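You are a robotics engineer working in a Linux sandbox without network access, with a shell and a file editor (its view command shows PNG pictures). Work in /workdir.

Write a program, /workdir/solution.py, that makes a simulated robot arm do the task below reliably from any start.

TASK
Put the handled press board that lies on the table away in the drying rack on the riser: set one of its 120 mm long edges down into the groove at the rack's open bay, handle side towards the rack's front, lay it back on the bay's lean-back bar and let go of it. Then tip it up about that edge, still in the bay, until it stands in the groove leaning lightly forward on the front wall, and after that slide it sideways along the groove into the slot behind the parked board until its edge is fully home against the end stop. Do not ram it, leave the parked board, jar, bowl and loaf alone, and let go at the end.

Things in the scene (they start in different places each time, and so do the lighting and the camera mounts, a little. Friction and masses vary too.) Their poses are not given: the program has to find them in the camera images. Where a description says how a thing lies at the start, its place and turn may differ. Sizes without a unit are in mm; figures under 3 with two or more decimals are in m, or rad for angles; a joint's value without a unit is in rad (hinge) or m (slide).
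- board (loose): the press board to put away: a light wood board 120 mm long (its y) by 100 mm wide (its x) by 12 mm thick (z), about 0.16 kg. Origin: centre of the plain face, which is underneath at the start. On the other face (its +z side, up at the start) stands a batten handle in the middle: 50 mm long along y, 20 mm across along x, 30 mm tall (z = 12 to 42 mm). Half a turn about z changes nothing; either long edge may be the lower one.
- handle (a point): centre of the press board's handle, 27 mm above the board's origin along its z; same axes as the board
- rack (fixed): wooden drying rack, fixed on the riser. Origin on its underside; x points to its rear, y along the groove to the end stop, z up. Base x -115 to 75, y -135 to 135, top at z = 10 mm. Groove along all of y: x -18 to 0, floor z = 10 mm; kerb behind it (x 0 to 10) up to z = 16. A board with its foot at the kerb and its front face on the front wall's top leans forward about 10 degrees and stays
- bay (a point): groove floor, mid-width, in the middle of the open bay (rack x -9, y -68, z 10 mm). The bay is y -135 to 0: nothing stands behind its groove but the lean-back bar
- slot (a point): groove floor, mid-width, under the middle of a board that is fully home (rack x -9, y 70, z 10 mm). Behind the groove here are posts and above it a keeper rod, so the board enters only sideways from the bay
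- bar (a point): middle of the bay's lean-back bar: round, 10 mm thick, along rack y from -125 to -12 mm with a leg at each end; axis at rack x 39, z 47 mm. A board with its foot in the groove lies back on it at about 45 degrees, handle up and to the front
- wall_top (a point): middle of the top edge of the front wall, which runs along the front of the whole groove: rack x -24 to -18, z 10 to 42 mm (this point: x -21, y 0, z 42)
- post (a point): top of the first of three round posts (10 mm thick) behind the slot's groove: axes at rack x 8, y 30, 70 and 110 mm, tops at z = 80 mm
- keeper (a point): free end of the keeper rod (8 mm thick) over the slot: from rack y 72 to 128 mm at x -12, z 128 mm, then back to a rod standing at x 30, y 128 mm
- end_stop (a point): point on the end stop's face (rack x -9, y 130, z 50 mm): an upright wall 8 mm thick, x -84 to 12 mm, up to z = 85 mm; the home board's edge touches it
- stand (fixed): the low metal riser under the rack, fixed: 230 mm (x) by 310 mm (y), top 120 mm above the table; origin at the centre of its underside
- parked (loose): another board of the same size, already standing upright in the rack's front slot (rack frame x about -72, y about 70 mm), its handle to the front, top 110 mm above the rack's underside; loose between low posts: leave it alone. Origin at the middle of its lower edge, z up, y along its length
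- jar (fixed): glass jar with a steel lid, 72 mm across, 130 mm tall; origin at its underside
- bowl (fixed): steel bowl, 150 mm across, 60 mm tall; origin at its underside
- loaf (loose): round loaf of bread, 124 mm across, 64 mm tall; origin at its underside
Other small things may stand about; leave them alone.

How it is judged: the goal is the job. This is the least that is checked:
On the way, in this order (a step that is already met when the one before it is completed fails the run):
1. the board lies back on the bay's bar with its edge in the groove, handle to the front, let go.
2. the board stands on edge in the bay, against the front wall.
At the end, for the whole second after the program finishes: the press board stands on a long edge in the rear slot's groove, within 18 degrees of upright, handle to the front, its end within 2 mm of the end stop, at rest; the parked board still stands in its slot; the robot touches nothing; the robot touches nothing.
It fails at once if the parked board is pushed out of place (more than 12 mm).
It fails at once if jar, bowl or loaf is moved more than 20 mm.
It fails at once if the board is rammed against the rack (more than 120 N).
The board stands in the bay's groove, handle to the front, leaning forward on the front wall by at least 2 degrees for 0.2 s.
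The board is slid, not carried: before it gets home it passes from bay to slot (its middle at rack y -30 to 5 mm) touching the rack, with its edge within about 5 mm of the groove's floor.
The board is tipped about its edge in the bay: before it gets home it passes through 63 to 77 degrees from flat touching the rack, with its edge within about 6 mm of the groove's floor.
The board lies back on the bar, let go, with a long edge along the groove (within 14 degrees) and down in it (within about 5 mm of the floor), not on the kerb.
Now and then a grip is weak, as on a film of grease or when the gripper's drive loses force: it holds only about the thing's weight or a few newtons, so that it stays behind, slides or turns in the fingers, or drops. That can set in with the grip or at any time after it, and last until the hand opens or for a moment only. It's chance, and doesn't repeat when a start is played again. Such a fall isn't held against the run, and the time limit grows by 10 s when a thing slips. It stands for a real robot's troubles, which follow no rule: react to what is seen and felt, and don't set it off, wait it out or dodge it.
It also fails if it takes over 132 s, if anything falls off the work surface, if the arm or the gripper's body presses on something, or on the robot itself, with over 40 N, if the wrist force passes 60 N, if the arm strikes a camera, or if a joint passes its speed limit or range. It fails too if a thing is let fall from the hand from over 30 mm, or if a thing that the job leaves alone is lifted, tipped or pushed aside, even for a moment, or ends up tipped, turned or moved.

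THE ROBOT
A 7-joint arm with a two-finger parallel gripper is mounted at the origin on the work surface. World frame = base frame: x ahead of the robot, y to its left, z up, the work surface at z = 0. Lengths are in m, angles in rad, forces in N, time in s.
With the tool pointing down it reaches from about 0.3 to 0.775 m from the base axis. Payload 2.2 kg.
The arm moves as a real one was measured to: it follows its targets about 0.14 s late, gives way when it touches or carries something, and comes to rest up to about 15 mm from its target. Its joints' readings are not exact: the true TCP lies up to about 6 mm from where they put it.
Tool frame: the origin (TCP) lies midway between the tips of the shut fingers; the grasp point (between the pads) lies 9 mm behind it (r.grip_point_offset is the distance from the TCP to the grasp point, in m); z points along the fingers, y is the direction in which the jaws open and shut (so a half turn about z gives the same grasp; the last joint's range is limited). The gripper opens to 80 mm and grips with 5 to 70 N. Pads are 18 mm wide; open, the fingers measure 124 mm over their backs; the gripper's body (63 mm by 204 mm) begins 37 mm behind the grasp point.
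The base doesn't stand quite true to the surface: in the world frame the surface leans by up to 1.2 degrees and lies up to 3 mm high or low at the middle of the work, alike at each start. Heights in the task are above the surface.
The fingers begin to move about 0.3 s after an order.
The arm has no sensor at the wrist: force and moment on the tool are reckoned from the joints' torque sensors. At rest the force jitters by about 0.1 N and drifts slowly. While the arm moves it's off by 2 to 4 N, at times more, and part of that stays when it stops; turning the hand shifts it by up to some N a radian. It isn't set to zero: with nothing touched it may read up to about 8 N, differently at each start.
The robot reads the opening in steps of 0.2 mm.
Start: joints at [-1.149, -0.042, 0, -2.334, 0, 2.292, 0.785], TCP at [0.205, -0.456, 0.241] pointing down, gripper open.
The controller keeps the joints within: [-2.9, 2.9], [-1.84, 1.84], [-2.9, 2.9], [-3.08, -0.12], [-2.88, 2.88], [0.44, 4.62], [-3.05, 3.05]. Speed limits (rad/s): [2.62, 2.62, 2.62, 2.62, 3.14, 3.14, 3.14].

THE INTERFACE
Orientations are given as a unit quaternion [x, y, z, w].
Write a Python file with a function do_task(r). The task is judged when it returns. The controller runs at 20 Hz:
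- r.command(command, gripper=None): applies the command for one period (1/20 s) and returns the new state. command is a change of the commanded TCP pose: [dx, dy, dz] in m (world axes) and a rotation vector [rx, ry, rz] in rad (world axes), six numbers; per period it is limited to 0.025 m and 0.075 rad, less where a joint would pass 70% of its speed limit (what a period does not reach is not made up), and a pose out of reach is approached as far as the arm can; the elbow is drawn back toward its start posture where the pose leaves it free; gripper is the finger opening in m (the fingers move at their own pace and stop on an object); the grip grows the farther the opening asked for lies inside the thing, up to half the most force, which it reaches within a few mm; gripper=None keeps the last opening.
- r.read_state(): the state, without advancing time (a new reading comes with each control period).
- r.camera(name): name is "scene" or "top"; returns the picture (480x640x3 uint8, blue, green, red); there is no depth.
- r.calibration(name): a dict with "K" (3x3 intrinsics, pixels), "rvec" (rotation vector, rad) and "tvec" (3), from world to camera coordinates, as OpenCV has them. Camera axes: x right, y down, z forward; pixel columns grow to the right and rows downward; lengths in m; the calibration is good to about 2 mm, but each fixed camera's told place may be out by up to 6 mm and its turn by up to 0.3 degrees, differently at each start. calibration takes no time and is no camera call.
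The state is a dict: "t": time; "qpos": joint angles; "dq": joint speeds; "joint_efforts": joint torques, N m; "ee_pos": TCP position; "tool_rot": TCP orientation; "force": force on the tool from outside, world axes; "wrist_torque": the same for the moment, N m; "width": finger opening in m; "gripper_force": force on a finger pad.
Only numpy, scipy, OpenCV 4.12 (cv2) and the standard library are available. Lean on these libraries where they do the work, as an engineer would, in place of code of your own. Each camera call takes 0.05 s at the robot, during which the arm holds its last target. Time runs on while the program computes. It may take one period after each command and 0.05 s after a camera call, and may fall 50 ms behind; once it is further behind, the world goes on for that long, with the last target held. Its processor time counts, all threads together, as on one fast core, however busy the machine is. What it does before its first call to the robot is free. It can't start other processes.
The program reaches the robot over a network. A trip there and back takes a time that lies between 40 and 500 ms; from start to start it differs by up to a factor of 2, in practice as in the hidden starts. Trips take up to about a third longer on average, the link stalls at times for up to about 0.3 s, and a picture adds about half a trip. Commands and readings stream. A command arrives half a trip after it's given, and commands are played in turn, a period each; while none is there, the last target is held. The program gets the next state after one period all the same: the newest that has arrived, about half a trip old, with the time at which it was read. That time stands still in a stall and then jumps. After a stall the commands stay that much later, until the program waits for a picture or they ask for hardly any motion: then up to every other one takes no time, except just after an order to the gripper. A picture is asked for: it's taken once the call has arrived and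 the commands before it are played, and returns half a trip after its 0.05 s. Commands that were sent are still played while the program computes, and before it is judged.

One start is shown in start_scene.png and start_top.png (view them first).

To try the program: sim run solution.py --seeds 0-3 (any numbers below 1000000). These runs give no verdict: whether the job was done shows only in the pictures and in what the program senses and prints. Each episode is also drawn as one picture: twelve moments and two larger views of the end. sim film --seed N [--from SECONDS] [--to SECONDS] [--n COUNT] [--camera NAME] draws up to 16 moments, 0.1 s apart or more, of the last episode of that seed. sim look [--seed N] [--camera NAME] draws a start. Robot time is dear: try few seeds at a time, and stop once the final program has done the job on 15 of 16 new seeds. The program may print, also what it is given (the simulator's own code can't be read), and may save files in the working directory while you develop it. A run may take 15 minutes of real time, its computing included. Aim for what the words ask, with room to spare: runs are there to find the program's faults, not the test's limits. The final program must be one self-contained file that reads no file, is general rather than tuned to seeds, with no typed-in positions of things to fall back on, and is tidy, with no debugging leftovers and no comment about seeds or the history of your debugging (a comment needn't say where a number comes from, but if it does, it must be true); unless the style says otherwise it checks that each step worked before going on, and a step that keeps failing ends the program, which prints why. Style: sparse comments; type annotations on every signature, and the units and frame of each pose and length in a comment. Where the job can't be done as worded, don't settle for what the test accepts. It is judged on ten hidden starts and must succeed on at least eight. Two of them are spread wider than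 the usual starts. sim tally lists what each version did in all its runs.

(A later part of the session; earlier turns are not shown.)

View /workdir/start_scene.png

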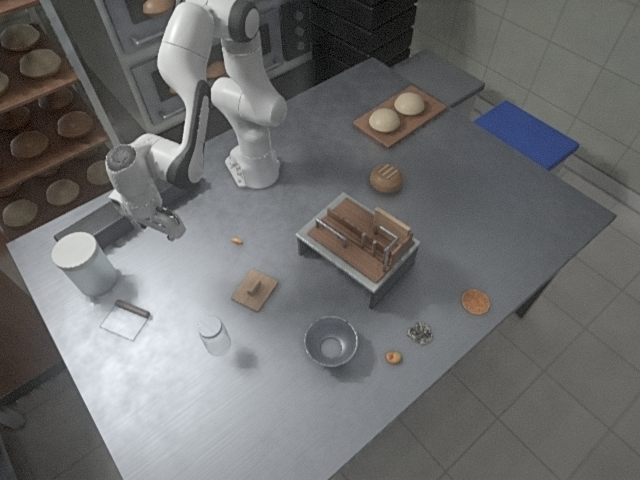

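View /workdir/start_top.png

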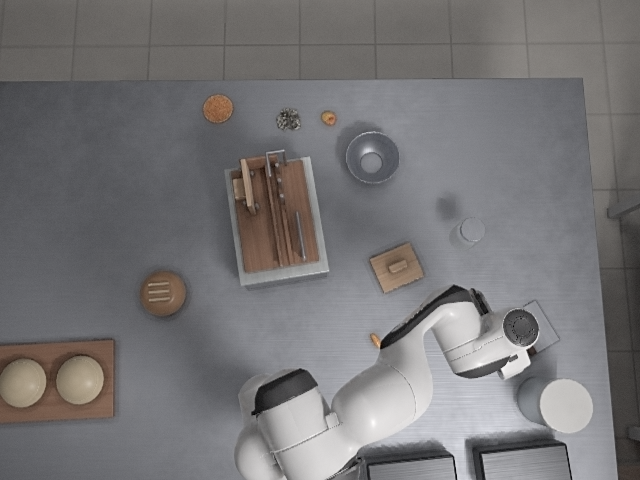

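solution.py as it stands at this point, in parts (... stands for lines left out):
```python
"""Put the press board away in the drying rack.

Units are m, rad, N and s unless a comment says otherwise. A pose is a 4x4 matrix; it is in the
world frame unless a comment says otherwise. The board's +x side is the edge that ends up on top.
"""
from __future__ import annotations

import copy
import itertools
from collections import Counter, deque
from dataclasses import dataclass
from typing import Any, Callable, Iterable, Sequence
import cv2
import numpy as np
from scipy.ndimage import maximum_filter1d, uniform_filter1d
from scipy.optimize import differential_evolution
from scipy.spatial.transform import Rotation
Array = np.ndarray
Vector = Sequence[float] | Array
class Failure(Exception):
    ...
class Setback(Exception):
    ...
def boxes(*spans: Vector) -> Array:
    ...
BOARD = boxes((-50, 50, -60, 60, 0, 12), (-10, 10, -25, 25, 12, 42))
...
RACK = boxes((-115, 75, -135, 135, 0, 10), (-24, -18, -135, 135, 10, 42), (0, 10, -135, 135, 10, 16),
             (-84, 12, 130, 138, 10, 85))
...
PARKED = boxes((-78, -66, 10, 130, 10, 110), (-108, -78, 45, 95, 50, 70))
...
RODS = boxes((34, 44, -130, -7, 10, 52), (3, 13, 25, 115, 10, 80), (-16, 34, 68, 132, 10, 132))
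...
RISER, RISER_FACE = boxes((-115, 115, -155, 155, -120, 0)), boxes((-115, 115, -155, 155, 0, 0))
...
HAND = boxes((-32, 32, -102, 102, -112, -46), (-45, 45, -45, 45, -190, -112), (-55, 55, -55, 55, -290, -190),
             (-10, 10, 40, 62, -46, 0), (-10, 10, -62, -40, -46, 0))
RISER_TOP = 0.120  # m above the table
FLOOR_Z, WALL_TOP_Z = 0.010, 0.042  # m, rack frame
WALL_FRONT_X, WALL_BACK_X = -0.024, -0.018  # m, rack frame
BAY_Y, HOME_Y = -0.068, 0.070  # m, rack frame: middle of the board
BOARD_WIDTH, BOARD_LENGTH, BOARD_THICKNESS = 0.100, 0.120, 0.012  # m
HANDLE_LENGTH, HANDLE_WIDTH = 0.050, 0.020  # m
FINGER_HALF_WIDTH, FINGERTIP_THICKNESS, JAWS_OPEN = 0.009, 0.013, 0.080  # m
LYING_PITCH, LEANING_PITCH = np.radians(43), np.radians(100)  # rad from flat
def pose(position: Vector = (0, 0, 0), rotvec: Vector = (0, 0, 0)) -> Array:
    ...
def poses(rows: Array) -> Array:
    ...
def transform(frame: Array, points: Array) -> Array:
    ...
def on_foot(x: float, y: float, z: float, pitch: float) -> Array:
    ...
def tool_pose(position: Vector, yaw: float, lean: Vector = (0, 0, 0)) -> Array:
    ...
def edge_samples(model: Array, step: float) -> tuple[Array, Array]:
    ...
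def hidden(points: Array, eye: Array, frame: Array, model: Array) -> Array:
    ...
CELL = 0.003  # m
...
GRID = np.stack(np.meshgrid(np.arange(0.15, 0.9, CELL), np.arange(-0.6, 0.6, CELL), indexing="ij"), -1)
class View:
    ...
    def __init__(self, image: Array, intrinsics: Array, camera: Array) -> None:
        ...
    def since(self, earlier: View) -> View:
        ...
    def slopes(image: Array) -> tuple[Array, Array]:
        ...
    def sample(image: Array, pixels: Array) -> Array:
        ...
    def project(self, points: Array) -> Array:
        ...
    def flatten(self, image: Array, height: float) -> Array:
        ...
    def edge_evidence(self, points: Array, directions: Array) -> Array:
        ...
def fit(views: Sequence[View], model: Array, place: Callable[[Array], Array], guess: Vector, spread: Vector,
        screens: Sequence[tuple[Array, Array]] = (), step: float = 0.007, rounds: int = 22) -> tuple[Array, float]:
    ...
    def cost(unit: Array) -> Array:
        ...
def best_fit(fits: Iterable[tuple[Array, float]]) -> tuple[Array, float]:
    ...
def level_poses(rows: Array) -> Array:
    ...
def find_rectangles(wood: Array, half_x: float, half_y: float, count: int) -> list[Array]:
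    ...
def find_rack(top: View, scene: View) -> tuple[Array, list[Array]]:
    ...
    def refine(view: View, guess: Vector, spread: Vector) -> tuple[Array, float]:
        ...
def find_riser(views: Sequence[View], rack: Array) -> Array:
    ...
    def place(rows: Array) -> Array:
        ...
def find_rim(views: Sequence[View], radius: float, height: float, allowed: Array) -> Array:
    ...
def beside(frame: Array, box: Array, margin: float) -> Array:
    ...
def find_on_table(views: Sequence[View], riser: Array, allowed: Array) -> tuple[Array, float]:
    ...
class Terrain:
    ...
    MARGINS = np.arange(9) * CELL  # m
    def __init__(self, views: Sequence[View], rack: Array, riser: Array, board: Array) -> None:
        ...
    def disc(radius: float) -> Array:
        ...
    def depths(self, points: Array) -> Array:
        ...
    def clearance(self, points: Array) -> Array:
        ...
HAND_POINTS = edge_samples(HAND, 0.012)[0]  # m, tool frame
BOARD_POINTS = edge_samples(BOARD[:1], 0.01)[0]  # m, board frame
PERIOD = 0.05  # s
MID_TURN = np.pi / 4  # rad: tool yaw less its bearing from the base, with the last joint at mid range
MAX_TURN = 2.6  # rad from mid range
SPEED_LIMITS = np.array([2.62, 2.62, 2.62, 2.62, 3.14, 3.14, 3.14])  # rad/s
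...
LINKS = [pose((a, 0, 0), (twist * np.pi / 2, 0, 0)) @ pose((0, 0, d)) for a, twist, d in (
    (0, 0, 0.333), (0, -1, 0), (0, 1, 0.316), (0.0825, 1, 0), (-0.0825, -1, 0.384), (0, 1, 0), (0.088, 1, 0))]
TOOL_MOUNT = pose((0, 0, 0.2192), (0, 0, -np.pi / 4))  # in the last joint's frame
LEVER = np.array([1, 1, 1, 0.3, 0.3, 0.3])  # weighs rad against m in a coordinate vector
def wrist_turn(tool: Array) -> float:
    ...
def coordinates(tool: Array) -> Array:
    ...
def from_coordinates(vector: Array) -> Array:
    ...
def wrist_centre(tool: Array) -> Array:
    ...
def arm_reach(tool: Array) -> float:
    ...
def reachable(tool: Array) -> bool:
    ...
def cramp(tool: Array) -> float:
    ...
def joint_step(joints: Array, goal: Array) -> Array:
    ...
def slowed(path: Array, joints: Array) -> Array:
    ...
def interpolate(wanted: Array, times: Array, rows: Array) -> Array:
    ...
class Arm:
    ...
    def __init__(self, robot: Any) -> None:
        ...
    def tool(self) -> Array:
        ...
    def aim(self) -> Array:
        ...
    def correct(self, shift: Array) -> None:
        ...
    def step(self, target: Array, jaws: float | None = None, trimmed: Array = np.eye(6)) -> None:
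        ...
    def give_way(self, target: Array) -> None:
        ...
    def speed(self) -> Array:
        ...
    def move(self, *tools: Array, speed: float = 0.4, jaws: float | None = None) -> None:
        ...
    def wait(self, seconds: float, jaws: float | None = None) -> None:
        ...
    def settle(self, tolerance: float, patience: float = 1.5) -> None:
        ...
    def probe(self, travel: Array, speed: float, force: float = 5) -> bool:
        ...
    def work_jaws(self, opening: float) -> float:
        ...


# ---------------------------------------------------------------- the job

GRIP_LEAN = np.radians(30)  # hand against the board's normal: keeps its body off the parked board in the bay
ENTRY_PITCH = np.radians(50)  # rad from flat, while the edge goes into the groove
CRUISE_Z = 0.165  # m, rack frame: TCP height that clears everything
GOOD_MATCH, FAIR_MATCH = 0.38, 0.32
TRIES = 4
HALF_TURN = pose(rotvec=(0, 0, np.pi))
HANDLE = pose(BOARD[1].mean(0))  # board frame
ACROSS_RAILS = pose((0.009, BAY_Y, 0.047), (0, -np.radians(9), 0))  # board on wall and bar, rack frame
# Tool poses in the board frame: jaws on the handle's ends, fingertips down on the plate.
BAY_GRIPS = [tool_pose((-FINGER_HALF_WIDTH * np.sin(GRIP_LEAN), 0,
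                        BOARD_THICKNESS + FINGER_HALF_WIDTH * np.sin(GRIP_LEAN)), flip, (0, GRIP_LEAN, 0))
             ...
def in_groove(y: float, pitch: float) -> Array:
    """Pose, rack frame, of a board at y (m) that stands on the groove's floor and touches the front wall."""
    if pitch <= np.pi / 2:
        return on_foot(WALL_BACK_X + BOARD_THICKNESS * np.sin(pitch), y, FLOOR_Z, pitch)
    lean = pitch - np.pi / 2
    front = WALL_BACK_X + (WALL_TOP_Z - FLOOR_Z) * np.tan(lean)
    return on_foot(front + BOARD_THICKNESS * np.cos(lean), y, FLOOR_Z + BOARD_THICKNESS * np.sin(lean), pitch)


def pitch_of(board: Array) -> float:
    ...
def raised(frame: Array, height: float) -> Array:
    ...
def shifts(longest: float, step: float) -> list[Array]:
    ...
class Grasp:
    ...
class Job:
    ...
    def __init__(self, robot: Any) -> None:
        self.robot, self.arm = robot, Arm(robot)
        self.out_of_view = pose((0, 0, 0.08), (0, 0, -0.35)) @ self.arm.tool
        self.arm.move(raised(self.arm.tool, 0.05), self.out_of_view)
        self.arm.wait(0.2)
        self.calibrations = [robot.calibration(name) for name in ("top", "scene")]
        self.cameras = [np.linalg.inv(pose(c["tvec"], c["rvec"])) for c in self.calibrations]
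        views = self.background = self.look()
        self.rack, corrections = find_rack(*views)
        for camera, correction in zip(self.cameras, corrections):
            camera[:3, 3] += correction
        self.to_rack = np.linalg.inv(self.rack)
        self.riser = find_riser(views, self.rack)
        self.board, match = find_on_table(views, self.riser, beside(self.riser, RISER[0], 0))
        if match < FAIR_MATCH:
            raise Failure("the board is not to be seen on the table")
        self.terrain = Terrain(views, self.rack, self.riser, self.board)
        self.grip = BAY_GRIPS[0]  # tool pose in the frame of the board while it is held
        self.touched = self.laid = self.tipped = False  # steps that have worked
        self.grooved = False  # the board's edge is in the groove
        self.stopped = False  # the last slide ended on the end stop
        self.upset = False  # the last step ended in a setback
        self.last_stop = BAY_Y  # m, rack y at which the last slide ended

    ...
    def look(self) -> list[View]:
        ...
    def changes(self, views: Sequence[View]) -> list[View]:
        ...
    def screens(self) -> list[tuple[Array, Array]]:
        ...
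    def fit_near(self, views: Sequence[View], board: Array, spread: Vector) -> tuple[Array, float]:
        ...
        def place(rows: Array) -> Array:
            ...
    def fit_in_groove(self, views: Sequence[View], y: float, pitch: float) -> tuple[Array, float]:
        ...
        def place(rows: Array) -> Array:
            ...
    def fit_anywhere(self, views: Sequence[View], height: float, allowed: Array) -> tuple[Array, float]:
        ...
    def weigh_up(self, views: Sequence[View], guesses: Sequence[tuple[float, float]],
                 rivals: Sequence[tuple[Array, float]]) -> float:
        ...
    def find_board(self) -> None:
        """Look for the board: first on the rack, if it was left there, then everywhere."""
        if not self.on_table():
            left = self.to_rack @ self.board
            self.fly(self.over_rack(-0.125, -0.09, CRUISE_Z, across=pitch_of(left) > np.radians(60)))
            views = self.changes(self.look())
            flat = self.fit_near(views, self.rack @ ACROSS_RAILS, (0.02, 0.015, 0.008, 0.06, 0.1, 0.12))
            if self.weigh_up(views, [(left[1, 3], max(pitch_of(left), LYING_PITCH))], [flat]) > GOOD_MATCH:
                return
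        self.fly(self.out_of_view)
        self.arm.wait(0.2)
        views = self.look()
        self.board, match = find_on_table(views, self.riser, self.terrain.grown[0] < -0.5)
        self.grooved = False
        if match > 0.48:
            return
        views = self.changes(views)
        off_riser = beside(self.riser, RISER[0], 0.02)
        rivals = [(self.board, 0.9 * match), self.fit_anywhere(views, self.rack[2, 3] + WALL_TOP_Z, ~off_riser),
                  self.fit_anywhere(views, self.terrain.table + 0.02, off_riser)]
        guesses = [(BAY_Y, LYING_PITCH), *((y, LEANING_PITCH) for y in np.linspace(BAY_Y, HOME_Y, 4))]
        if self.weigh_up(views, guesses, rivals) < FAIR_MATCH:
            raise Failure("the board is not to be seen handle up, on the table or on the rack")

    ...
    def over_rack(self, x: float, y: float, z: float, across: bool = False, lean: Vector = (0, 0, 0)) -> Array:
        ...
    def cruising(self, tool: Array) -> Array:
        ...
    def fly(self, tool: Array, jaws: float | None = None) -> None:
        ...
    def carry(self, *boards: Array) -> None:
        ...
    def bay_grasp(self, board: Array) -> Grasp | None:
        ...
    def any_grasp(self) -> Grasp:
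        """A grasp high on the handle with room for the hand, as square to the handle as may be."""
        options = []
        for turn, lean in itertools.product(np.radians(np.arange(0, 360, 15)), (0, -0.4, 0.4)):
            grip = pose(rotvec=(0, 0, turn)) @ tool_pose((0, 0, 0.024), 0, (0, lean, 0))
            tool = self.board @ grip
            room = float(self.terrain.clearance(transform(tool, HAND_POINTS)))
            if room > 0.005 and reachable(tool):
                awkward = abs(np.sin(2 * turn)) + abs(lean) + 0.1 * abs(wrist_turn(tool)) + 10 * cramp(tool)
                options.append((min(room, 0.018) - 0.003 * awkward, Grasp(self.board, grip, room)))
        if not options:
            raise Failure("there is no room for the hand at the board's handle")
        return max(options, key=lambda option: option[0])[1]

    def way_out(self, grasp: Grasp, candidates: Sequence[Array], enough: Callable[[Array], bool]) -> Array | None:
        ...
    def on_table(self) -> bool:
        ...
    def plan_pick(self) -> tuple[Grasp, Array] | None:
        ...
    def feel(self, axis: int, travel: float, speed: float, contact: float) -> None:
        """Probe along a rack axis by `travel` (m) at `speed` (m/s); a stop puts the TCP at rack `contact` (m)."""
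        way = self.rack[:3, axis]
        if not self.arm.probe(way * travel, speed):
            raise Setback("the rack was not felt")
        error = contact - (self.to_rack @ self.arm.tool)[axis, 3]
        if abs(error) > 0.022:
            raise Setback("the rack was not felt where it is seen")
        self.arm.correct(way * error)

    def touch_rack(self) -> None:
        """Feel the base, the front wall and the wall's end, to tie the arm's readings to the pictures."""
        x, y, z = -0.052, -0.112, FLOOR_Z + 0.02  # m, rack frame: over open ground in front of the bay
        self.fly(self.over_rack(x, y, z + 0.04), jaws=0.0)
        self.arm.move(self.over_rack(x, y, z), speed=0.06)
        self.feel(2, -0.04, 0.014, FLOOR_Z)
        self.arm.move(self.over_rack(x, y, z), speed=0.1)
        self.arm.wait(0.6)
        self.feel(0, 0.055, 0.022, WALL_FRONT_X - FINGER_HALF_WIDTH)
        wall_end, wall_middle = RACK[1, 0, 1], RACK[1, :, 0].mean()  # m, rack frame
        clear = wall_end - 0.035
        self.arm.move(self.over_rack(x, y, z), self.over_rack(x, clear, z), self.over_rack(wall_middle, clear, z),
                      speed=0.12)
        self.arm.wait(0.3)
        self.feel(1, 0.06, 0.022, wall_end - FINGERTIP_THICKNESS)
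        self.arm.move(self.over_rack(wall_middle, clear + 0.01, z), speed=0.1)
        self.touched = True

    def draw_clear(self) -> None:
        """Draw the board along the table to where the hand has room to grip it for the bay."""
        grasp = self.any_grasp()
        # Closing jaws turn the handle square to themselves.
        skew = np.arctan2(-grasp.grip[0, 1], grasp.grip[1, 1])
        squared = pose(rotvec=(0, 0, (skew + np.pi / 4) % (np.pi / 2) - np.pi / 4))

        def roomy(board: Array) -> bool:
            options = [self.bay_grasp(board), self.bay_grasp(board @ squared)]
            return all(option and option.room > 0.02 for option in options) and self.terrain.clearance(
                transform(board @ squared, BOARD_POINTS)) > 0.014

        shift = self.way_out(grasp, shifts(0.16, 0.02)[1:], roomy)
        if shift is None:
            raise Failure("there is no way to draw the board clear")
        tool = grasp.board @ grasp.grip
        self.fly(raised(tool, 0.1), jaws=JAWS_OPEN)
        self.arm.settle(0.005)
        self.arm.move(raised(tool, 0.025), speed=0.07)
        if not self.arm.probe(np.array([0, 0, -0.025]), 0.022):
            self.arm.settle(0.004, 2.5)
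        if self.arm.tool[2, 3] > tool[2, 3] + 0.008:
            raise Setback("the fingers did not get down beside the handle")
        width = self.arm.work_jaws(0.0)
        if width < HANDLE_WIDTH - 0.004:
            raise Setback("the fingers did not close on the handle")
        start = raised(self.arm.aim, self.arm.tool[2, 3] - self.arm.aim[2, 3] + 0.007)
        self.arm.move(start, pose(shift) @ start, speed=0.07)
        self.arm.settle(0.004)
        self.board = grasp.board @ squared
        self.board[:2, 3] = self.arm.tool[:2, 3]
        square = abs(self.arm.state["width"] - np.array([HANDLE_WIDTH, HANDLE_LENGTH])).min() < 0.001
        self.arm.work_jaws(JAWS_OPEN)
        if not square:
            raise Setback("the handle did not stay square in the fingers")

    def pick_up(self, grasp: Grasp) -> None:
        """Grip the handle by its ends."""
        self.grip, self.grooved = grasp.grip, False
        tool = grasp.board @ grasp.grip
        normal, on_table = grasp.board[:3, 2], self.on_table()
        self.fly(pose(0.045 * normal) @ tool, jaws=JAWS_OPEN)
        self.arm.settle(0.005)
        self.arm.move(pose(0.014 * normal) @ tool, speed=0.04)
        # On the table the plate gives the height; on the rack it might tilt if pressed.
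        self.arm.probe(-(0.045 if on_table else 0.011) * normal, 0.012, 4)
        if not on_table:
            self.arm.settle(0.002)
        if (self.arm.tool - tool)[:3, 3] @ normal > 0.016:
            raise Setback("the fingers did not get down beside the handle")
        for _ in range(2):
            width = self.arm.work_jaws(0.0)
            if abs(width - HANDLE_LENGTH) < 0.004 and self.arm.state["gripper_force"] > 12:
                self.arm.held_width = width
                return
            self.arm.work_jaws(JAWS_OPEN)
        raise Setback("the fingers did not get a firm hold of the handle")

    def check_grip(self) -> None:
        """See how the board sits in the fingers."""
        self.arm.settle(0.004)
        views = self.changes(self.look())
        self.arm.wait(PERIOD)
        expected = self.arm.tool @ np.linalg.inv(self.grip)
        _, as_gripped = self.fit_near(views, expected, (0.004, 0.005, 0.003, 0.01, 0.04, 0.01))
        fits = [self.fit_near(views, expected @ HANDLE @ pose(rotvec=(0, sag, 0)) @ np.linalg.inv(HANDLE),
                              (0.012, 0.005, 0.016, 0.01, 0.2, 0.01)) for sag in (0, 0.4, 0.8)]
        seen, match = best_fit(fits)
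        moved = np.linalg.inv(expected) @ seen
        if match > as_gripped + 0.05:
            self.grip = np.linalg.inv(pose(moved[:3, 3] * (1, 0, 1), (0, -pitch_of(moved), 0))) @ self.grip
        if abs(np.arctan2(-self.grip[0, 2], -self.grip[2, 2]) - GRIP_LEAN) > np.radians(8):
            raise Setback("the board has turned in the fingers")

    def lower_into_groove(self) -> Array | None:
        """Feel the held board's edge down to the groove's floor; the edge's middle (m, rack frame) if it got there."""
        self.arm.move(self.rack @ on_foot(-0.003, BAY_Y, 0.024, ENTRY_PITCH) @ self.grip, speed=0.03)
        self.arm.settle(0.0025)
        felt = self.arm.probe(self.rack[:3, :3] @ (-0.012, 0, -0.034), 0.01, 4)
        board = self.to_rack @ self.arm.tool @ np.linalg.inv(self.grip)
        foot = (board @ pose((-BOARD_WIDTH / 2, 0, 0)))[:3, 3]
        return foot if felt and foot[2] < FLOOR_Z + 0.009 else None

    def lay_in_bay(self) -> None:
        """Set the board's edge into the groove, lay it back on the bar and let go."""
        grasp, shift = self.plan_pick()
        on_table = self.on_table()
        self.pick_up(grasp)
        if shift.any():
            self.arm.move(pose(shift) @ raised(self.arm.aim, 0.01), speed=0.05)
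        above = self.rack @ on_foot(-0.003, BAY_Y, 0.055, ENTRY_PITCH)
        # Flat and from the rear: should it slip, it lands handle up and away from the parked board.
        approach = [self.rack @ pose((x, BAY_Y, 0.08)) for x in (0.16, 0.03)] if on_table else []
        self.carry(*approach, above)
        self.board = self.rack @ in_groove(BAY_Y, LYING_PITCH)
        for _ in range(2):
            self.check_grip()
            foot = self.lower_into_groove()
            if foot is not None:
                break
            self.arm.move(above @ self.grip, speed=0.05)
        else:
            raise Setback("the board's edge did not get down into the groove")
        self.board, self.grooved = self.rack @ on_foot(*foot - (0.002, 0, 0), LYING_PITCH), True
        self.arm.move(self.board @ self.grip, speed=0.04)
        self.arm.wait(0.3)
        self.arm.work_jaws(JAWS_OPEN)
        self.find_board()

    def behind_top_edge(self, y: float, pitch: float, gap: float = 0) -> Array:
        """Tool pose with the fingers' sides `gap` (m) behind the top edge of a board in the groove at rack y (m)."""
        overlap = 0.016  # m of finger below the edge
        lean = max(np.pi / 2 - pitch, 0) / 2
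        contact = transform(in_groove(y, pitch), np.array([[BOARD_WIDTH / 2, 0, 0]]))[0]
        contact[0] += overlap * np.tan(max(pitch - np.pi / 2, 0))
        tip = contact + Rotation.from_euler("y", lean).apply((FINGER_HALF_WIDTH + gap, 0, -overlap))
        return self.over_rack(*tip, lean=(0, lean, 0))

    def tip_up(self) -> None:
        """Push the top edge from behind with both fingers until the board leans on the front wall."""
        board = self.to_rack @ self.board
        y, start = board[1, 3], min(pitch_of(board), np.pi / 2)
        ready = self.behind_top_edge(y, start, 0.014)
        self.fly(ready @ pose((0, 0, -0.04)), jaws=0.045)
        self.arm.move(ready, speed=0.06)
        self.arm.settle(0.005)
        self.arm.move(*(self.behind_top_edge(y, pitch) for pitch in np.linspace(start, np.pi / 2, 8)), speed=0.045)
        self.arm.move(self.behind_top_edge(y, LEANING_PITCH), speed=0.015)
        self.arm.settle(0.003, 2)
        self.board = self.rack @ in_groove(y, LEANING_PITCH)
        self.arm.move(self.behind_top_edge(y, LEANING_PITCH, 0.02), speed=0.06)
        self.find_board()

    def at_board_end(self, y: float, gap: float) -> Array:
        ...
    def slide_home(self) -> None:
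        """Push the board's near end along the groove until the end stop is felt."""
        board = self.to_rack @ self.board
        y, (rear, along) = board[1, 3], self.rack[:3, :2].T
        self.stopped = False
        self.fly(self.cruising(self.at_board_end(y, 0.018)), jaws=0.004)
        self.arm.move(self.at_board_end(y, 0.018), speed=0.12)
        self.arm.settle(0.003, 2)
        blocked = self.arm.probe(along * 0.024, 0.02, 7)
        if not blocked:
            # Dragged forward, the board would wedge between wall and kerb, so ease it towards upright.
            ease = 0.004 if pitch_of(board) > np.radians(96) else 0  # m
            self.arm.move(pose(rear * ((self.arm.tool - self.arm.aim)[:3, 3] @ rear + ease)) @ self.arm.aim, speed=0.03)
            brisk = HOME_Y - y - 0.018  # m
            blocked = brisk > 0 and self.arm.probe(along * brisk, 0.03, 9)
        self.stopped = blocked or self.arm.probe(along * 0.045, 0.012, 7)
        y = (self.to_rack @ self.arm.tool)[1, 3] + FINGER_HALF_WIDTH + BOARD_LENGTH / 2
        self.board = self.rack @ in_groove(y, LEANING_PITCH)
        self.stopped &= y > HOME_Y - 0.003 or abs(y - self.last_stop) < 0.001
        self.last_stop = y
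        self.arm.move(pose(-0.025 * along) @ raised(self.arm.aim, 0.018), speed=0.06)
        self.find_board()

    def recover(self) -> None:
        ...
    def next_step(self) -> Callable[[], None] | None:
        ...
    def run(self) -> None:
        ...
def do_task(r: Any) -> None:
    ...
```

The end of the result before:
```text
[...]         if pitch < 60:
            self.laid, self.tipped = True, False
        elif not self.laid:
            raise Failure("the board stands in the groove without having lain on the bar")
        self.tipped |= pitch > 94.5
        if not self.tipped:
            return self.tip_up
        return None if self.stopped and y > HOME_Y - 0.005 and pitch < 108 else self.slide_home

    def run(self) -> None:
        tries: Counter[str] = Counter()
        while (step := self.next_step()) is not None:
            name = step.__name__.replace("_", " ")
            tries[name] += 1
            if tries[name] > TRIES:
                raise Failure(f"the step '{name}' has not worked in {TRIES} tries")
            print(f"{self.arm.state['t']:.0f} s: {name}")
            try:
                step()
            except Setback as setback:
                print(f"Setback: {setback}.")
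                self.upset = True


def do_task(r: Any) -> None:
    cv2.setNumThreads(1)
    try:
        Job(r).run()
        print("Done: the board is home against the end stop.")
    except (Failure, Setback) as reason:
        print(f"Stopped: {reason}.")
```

```bash
cd /workdir; python3 - <<'E'
def rep(a,b):
    global s
    assert s.count(a)>=1,a
    s=s.replace(a,b)
s=open('solution.py').read()
rep("Units are m, rad, N and s unless a comment says otherwise. A pose is a 4x4 matrix; it is in the\nworld frame unless a comment says otherwise. The board's +x side is the edge that ends up on top.",
"Units are m, rad, N and s, and poses (4x4 matrices), points and shifts are in the world frame, unless\na comment says otherwise. The board's +x side is the edge that ends up on top.")
rep("# Flat and from the rear: should it slip, it lands handle up and away from the parked board.","# Carry it flat and come from the rear (m, rack frame), away from the parked board.")
rep("above = self.rack @ on_foot(-0.003, BAY_Y, 0.055, ENTRY_PITCH)","above = self.rack @ on_foot(-0.003, BAY_Y, 0.055, ENTRY_PITCH)  # board pose, world")
rep("clear = wall_end - 0.035","clear = wall_end - 0.035  # m, rack y")
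rep("[axis, 3]\n        if abs(error)","[axis, 3]  # m along that axis\n        if abs(error)")
rep("        tool = grasp.board @ grasp.grip\n","        tool = grasp.board @ grasp.grip  # pose, world\n")
rep("self.arm.aim[2, 3] + 0.007)","self.arm.aim[2, 3] + 0.007)  # tool pose, world")
rep("expected = self.arm.tool @ np.linalg.inv(self.grip)","expected = self.arm.tool @ np.linalg.inv(self.grip)  # board pose, world")
rep("moved = np.linalg.inv(expected) @ seen","moved = np.linalg.inv(expected) @ seen  # board pose in the frame of the expected one")
rep("board = self.to_rack @ self.arm.tool @ np.linalg.inv(self.grip)","board = self.to_rack @ self.arm.tool @ np.linalg.inv(self.grip)  # pose, rack frame")
rep("        board = self.to_rack @ self.board\n","        board = self.to_rack @ self.board  # pose, rack frame\n")
rep("left = self.to_rack @ self.board","left = self.to_rack @ self.board  # pose, rack frame")
rep("0, 0]]))[0]\n        contact[0]","0, 0]]))[0]  # m, rack frame\n        contact[0]")
rep("ready = self.behind_top_edge(y, start, 0.014)","ready = self.behind_top_edge(y, start, 0.014)  # tool pose, world")
rep("+ FINGER_HALF_WIDTH + BOARD_LENGTH / 2\n","+ FINGER_HALF_WIDTH + BOARD_LENGTH / 2  # m, rack frame\n")
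rep("(0, 0, -0.35)) @ self.arm.tool","(0, 0, -0.35)) @ self.arm.tool  # tool pose, world")
rep("for c in self.calibrations]\n        views","for c in self.calibrations]  # poses, world\n        views")
rep("self.rack, corrections = find_rack(*views)","self.rack, corrections = find_rack(*views)  # pose and shifts (m), world")
rep("self.riser = find_riser(views, self.rack)","self.riser = find_riser(views, self.rack)  # pose, world")
rep("beside(self.riser, RISER[0], 0))\n        if match","beside(self.riser, RISER[0], 0))  # pose, world\n        if match")
rep("front = WALL_BACK_X + (WALL_TOP_Z - FLOOR_Z) * np.tan(lean)","front = WALL_BACK_X + (WALL_TOP_Z - FLOOR_Z) * np.tan(lean)  # m, rack x of the corner on the floor")
rep("tool_pose((0, 0, 0.024), 0, (0, lean, 0))","tool_pose((0, 0, 0.024), 0, (0, lean, 0))  # board frame")
rep("GOOD_MATCH, FAIR_MATCH = 0.38, 0.32","GOOD_MATCH, FAIR_MATCH = 0.38, 0.32  # mean edge evidence")
open('solution.py','w').write(s)
E
awk 'length>120' solution.py; sed -n 298,545p solution.py; sim run solution.py --seeds 100-103
```

```text
    best, _ = fit(views[:1], BOARD, level_poses, (*best[:2], table, best[3]), (0.005, 0.005, 0, 0.03), screens)
    return level_poses(best[None])[0], match


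# ---------------------------------------------------------------- free space


class Terrain:
    """Height map of everything but the board, grown by a series of margins."""

    MARGINS = np.arange(9) * CELL  # m

    def __init__(self, views: Sequence[View], rack: Array, riser: Array, board: Array) -> None:
        self.table = board[2, 3]  # m, world z
        open_table = beside(riser, RISER[0], 0.03) & beside(board, BOARD[0], 0.015)
        bowl = find_rim(views, 0.075, self.table + 0.060, open_table)
        from_bowl = np.linalg.norm(GRID - bowl, axis=-1)
        jar = find_rim(views, 0.035, self.table + 0.128, open_table & (from_bowl > 0.1))
        coloured = ((views[0].flatten(views[0].wood, self.table + 0.02) > 0.6) & open_table).astype(np.uint8)
        small = cv2.morphologyEx(coloured, cv2.MORPH_OPEN, self.disc(CELL))
        bulky = cv2.morphologyEx(coloured, cv2.MORPH_OPEN, self.disc(0.048))
        layers = [(small > 0, self.table + 0.025), (bulky > 0, self.table + 0.064),
                  (from_bowl < 0.077, self.table + 0.060),
                  (np.linalg.norm(GRID - jar, axis=-1) < 0.038, self.table + 0.130)]
        for frame, model in ((riser, RISER), (rack, np.vstack([RACK, PARKED, RODS]))):
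            layers += [(~beside(frame, box, 0), frame[2, 3] + box[1, 2]) for box in model]
        heights = np.max([np.where(cells, z, -1.0) for cells, z in layers], axis=0).astype(np.float32)
        self.grown = np.array([cv2.dilate(heights, self.disc(margin)) + margin for margin in self.MARGINS])

    @staticmethod
    def disc(radius: float) -> Array:
        """Round kernel of this radius (m) on GRID."""
        return cv2.getStructuringElement(cv2.MORPH_ELLIPSE, (2 * round(radius / CELL) + 1,) * 2)

    def depths(self, points: Array) -> Array:
        """Per margin, how far (m) the deepest of the world points (m) lies in the grown map."""
        cells = np.clip(np.rint((points[..., :2] - GRID[0, 0]) / CELL).astype(int), 0, np.array(GRID.shape[:2]) - 1)
        return (self.grown[:, cells[..., 0], cells[..., 1]] - points[..., 2]).max(-1)

    def clearance(self, points: Array) -> Array:
        """Free distance (m) round the world points (m), up to the widest margin; negative if there is none."""
        return ((self.depths(points) < 0).sum(0) - 1) * CELL


HAND_POINTS = edge_samples(HAND, 0.012)[0]  # m, tool frame
BOARD_POINTS = edge_samples(BOARD[:1], 0.01)[0]  # m, board frame


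# ---------------------------------------------------------------- arm

PERIOD = 0.05  # s
MID_TURN = np.pi / 4  # rad: tool yaw less its bearing from the base, with the last joint at mid range
MAX_TURN = 2.6  # rad from mid range
SPEED_LIMITS = np.array([2.62, 2.62, 2.62, 2.62, 3.14, 3.14, 3.14])  # rad/s
# Per joint: offset along the link before it (m), twist (quarter turns), offset along its own axis (m).
LINKS = [pose((a, 0, 0), (twist * np.pi / 2, 0, 0)) @ pose((0, 0, d)) for a, twist, d in (
    (0, 0, 0.333), (0, -1, 0), (0, 1, 0.316), (0.0825, 1, 0), (-0.0825, -1, 0.384), (0, 1, 0), (0.088, 1, 0))]
TOOL_MOUNT = pose((0, 0, 0.2192), (0, 0, -np.pi / 4))  # in the last joint's frame
LEVER = np.array([1, 1, 1, 0.3, 0.3, 0.3])  # weighs rad against m in a coordinate vector


def wrist_turn(tool: Array) -> float:
    """About how far (rad) the last joint is from mid range at this tool pose."""
    return coordinates(tool)[5] - np.arctan2(tool[1, 3], tool[0, 3]) - MID_TURN


def coordinates(tool: Array) -> Array:
    """World x, y, z (m), lean about x and y, and yaw (rad) of a tool pose; yaw follows the last joint."""
    lean = Rotation.align_vectors(tool[:3, 2], (0, 0, -1))[0]
    x_axis = lean.inv().apply(tool[:3, 0])
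    centre = np.arctan2(tool[1, 3], tool[0, 3]) + MID_TURN
    yaw = centre + (np.arctan2(x_axis[1], x_axis[0]) - centre + np.pi) % (2 * np.pi) - np.pi
    return np.array([*tool[:3, 3], *lean.as_rotvec()[:2], yaw])


def from_coordinates(vector: Array) -> Array:
    return tool_pose(vector[:3], vector[5], (*vector[3:5], 0))


def wrist_centre(tool: Array) -> Array:
    """About where (m, world) the wrist is at this tool pose."""
    head = tool[:3, 3] - TOOL_MOUNT[2, 3] * tool[:3, 2]  # m, world: on the last joint's axis, level with the wrist
    outward = np.append(head[:2], 0)
    outward -= (outward @ tool[:3, 2]) * tool[:3, 2]
    return head - LINKS[6][0, 3] * outward / np.linalg.norm(outward)


def arm_reach(tool: Array) -> float:
    """Distance (m) from shoulder to wrist at this tool pose."""
    return float(np.linalg.norm(wrist_centre(tool) - LINKS[0][:3, 3]))


def reachable(tool: Array) -> bool:
    """Whether the elbow and the last joint keep clear of their limits at this tool pose."""
    return 0.24 < arm_reach(tool) < 0.69 and abs(wrist_turn(tool)) < MAX_TURN and tool[2, 2] < -0.6


def cramp(tool: Array) -> float:
    """How far (m) the wrist is inside the circle round the base in which the elbow tends to swing."""
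    return max(0.33 - float(np.linalg.norm(wrist_centre(tool)[:2])), 0)


def joint_step(joints: Array, goal: Array) -> Array:
    """The change of the joints (rad) that the controller is expected to make in a period towards the pose `goal`."""
    frames = np.array(list(itertools.accumulate(
        (link @ pose(rotvec=(0, 0, angle)) for link, angle in zip(LINKS, joints)), np.matmul)))
    tool, axes = frames[-1] @ TOOL_MOUNT, frames[:, :3, 2]
    jacobian = np.hstack([np.cross(axes, tool[:3, 3] - frames[:, :3, 3]), axes]).T
    error = np.append(goal[:3, 3] - tool[:3, 3], Rotation.from_matrix(goal[:3, :3] @ tool[:3, :3].T).as_rotvec())
    elbow_pull = np.eye(7)[2] * -0.6 * PERIOD * joints[2]
    return elbow_pull + np.linalg.pinv(jacobian) @ (error - jacobian @ elbow_pull)


def slowed(path: Array, joints: Array) -> Array:
    """`path` (coordinates, a row a period) stretched where a joint, starting near `joints` (rad), would be fast."""
    for _ in range(3):
        joints = joints + joint_step(joints, from_coordinates(path[0]))
    shares = []
    for target in path:
        change = joint_step(joints, from_coordinates(target))
        joints = joints + change
        shares.append(np.max(abs(change) / PERIOD / SPEED_LIMITS))
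    stretch = uniform_filter1d(maximum_filter1d(np.maximum(np.array(shares) / 0.42, 1), 13), 7, mode="nearest")
    periods = np.cumsum(stretch)
    return interpolate(np.arange(1, periods[-1] + 0.999), periods, path)


def interpolate(wanted: Array, times: Array, rows: Array) -> Array:
    return np.column_stack([np.interp(wanted, times, column) for column in rows.T])


class Arm:
    """Follows paths, trimming away the sag and friction of the arm, and stops on surprises."""

    def __init__(self, robot: Any) -> None:
        self.robot = robot
        self.state = robot.read_state()
        self.offset = np.zeros(3)  # m, world: where the cameras put the TCP less where the joints put it
        self.sent = self.tool  # last commanded pose, without the offset
        self.target = coordinates(self.tool)
        self.trim = np.zeros(6)
        self.targets = deque([self.target] * 18, maxlen=18)
        self.states = deque([self.state] * 6, maxlen=6)
        self.idle_force = self.state["force"]  # N, world: the reading with nothing touched; it drifts
        self.held_width: float | None = None  # m
        self.easing = 0  # periods until the force of the last wanted contact has died away

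    @property
    def tool(self) -> Array:
        """Measured tool pose."""
        return pose(self.state["ee_pos"] + self.offset, Rotation.from_quat(self.state["tool_rot"]).as_rotvec())

    @property
    def aim(self) -> Array:
        """Tool pose that is being aimed at."""
        return from_coordinates(self.target)

    def correct(self, shift: Array) -> None:
        """Take the TCP to be `shift` (m, world) from where it was thought to be; the arm stays put."""
        self.offset = self.offset + shift
        self.target = self.target + np.append(shift, (0, 0, 0))
        self.targets.extend([self.target] * len(self.targets))

    def step(self, target: Array, jaws: float | None = None, trimmed: Array = np.eye(6)) -> None:
        """One period towards the coordinates `target`; `trimmed` projects the error that is trimmed away."""
        self.target = target
        self.targets.append(target)
        # The reading answers a target of 0.45 to 0.85 s ago; lag along the path is no error.
        past = np.array(self.targets)[:9]
        errors = past - coordinates(self.tool)
        if np.linalg.norm((past[-1] - past[0]) * LEVER) < 0.05:
            error = np.clip(errors[np.linalg.norm(errors * LEVER, axis=1).argmin()], -0.01 / LEVER, 0.01 / LEVER)
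            self.trim = np.clip(self.trim + 0.9 * PERIOD * trimmed @ error, -0.025 / LEVER, 0.025 / LEVER)
        else:
            self.trim = 0.95 * self.trim
        wanted = pose(-self.offset) @ from_coordinates(target + self.trim)
        shift = wanted[:3, 3] - self.sent[:3, 3]
        turn = Rotation.from_matrix(wanted[:3, :3] @ self.sent[:3, :3].T).as_rotvec()
        shift *= 0.024 / max(np.linalg.norm(shift), 0.024)
        turn *= 0.074 / max(np.linalg.norm(turn), 0.074)
        self.sent = pose(self.sent[:3, 3] + shift, turn) @ pose(-self.sent[:3, 3]) @ self.sent
        self.state = self.robot.command(np.append(shift, turn), jaws)
        self.states.append(self.state)
        self.easing -= 1
        if self.held_width is not None and self.state["width"] < self.held_width - 0.008:
            self.held_width = None
            raise Setback("the board slipped out of the fingers")

    def give_way(self, target: Array) -> None:
        """After a contact, aim at the coordinates `target` instead."""
        self.target, self.easing = target, 25
        self.targets.extend([target] * len(self.targets))

    def speed(self) -> Array:
        """TCP velocity (m/s, world) over the last few readings."""
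        first, last = self.states[0], self.states[-1]
        return (last["ee_pos"] - first["ee_pos"]) / max(last["t"] - first["t"], PERIOD)

    def move(self, *tools: Array, speed: float = 0.4, jaws: float | None = None) -> None:
        """Run through the tool poses at `speed` (m/s), rounding the corners; `jaws` is an opening (m)."""
        knots = np.array([self.target, *map(coordinates, tools)])
        times = np.append(0, np.cumsum(np.linalg.norm(np.diff(knots, axis=0) * LEVER, axis=1) / speed + 1e-6))
        blend = 3 + 2 * round(speed / 0.13)  # periods
        ticks = np.arange(-(blend // 2), times[-1] / PERIOD + blend // 2 + 1) * PERIOD
        path = uniform_filter1d(interpolate(ticks, times, knots), blend, axis=0, mode="nearest")
        for target in slowed(path, self.state["qpos"]):
            self.step(target, jaws)
            jaws = None
            if self.easing < 0:
                load = self.state["force"] - self.idle_force
                self.idle_force = self.idle_force + 0.02 * load
                if np.linalg.norm(load) > 18:
                    self.give_way(coordinates(self.tool))
                    raise Setback("the hand met something in its way")

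    def wait(self, seconds: float, jaws: float | None = None) -> None:
        """Hold the command as it is; `jaws` is an opening (m)."""
        for tick in range(round(seconds / PERIOD)):
            self.step(self.target, None if tick else jaws, np.zeros((6, 6)))

    def settle(self, tolerance: float, patience: float = 1.5) -> None:
        """Trim until the tool rests within `tolerance` (m) of its target, for at most `patience` (s)."""
        goal = self.aim
        for _ in range(3):
            for _ in range(round(patience / PERIOD)):
                self.step(self.target)
                error = np.linalg.norm((coordinates(self.tool) - self.target) * LEVER)
                if error < tolerance and np.linalg.norm(self.speed()) < 0.008:
                    return
            if error < 0.018:
                return
            # The controller drops what the joints' speed limits cut off: start afresh from where the arm is.
            self.wait(0.5)
            self.sent, self.trim = pose(-self.offset) @ self.tool, np.zeros(6)
            self.give_way(coordinates(self.tool))
            self.move(goal, speed=0.08)
        raise Setback("the arm did not get to its target")

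    def probe(self, travel: Array, speed: float, force: float = 5) -> bool:
        """Move by up to `travel` (m, world) at `speed` (m/s) until stopped by `force` (N); then ease off."""
        length = np.linalg.norm(travel)
        way = np.append(travel / length, (0, 0, 0))
        start, across = self.target, np.eye(6) - np.outer(way, way)
        before = np.mean([state["force"] for state in self.states], axis=0)
        for tick in range(1, round((length / speed + 1) / PERIOD)):
            self.step(start + way * min(tick * PERIOD * speed, length), trimmed=across)
            resistance = (before - self.state["force"]) @ way[:3]
            if resistance > force + 8 or (resistance > force and abs(self.speed() @ way[:3]) < 0.25 * speed):
seed 100: ran (81.01 s, 1.82 s of it while the program computed)
  peaks (forces smoothed over 0.04 s; joint_speed as a share of its limit): {'wrist_N': 16.34, 'joint_speed': 0.43}
  printed:
    1 s: touch rack
    18 s: lay in bay
    The board is in the groove at rack y -68 mm, 44 degrees from flat.
    46 s: tip up
    The board is in the groove at rack y -65 mm, 100 degrees from flat.
    60 s: slide home
    The board is in the groove at rack y 71 mm, 99 degrees from flat.
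    Done: the board is home against the end stop.
seed 101: ran (83.73 s, 1.84 s of it while the program computed)
  peaks (forces smoothed over 0.04 s; joint_speed as a share of its limit): {'wrist_N': 18.99, 'joint_speed': 0.42}
  printed:
    1 s: touch rack
    18 s: lay in bay
    The board is in the groove at rack y -66 mm, 46 degrees from flat.
    48 s: tip up
    The board is in the groove at rack y -66 mm, 100 degrees from flat.
    62 s: slide home
    The board is in the groove at rack y 69 mm, 101 degrees from flat.
    Done: the board is home against the end stop.
seed 102: ran (75.67 s, 1.82 s of it while the program computed)
  peaks (forces smoothed over 0.04 s; joint_speed as a share of its limit): {'wrist_N': 17.09, 'joint_speed': 0.42}
  printed:
    1 s: touch rack
    18 s: lay in bay
    The board is in the groove at rack y -62 mm, 45 degrees from flat.
    43 s: tip up
    The board is in the groove at rack y -63 mm, 100 degrees from flat.
    56 s: slide home
    The board is in the groove at rack y 70 mm, 99 degrees from flat.
    Done: the board is home against the end stop.
seed 103: ran (81.19 s, 1.79 s of it while the program computed)
  peaks (forces smoothed over 0.04 s; joint_speed as a share of its limit): {'wrist_N': 21.08, 'joint_speed': 0.42}
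  printed:
    1 s: touch rack
    17 s: lay in bay
    The board is in the groove at rack y -66 mm, 44 degrees from flat.
    46 s: tip up
    The board is in the groove at rack y -64 mm, 101 degrees from flat.
    60 s: slide home
    The board is in the groove at rack y 70 mm, 99 degrees from flat.
    Done: the board is home against the end stop.
seed 100 drawn, picture: /workdir/pics/film_41_100.png
seed 101 drawn, picture: /workdir/pics/film_41_101.png
seed 102 drawn, picture: /workdir/pics/film_41_102.png
seed 103 drawn, picture: /workdir/pics/film_41_103.png
4 run
```

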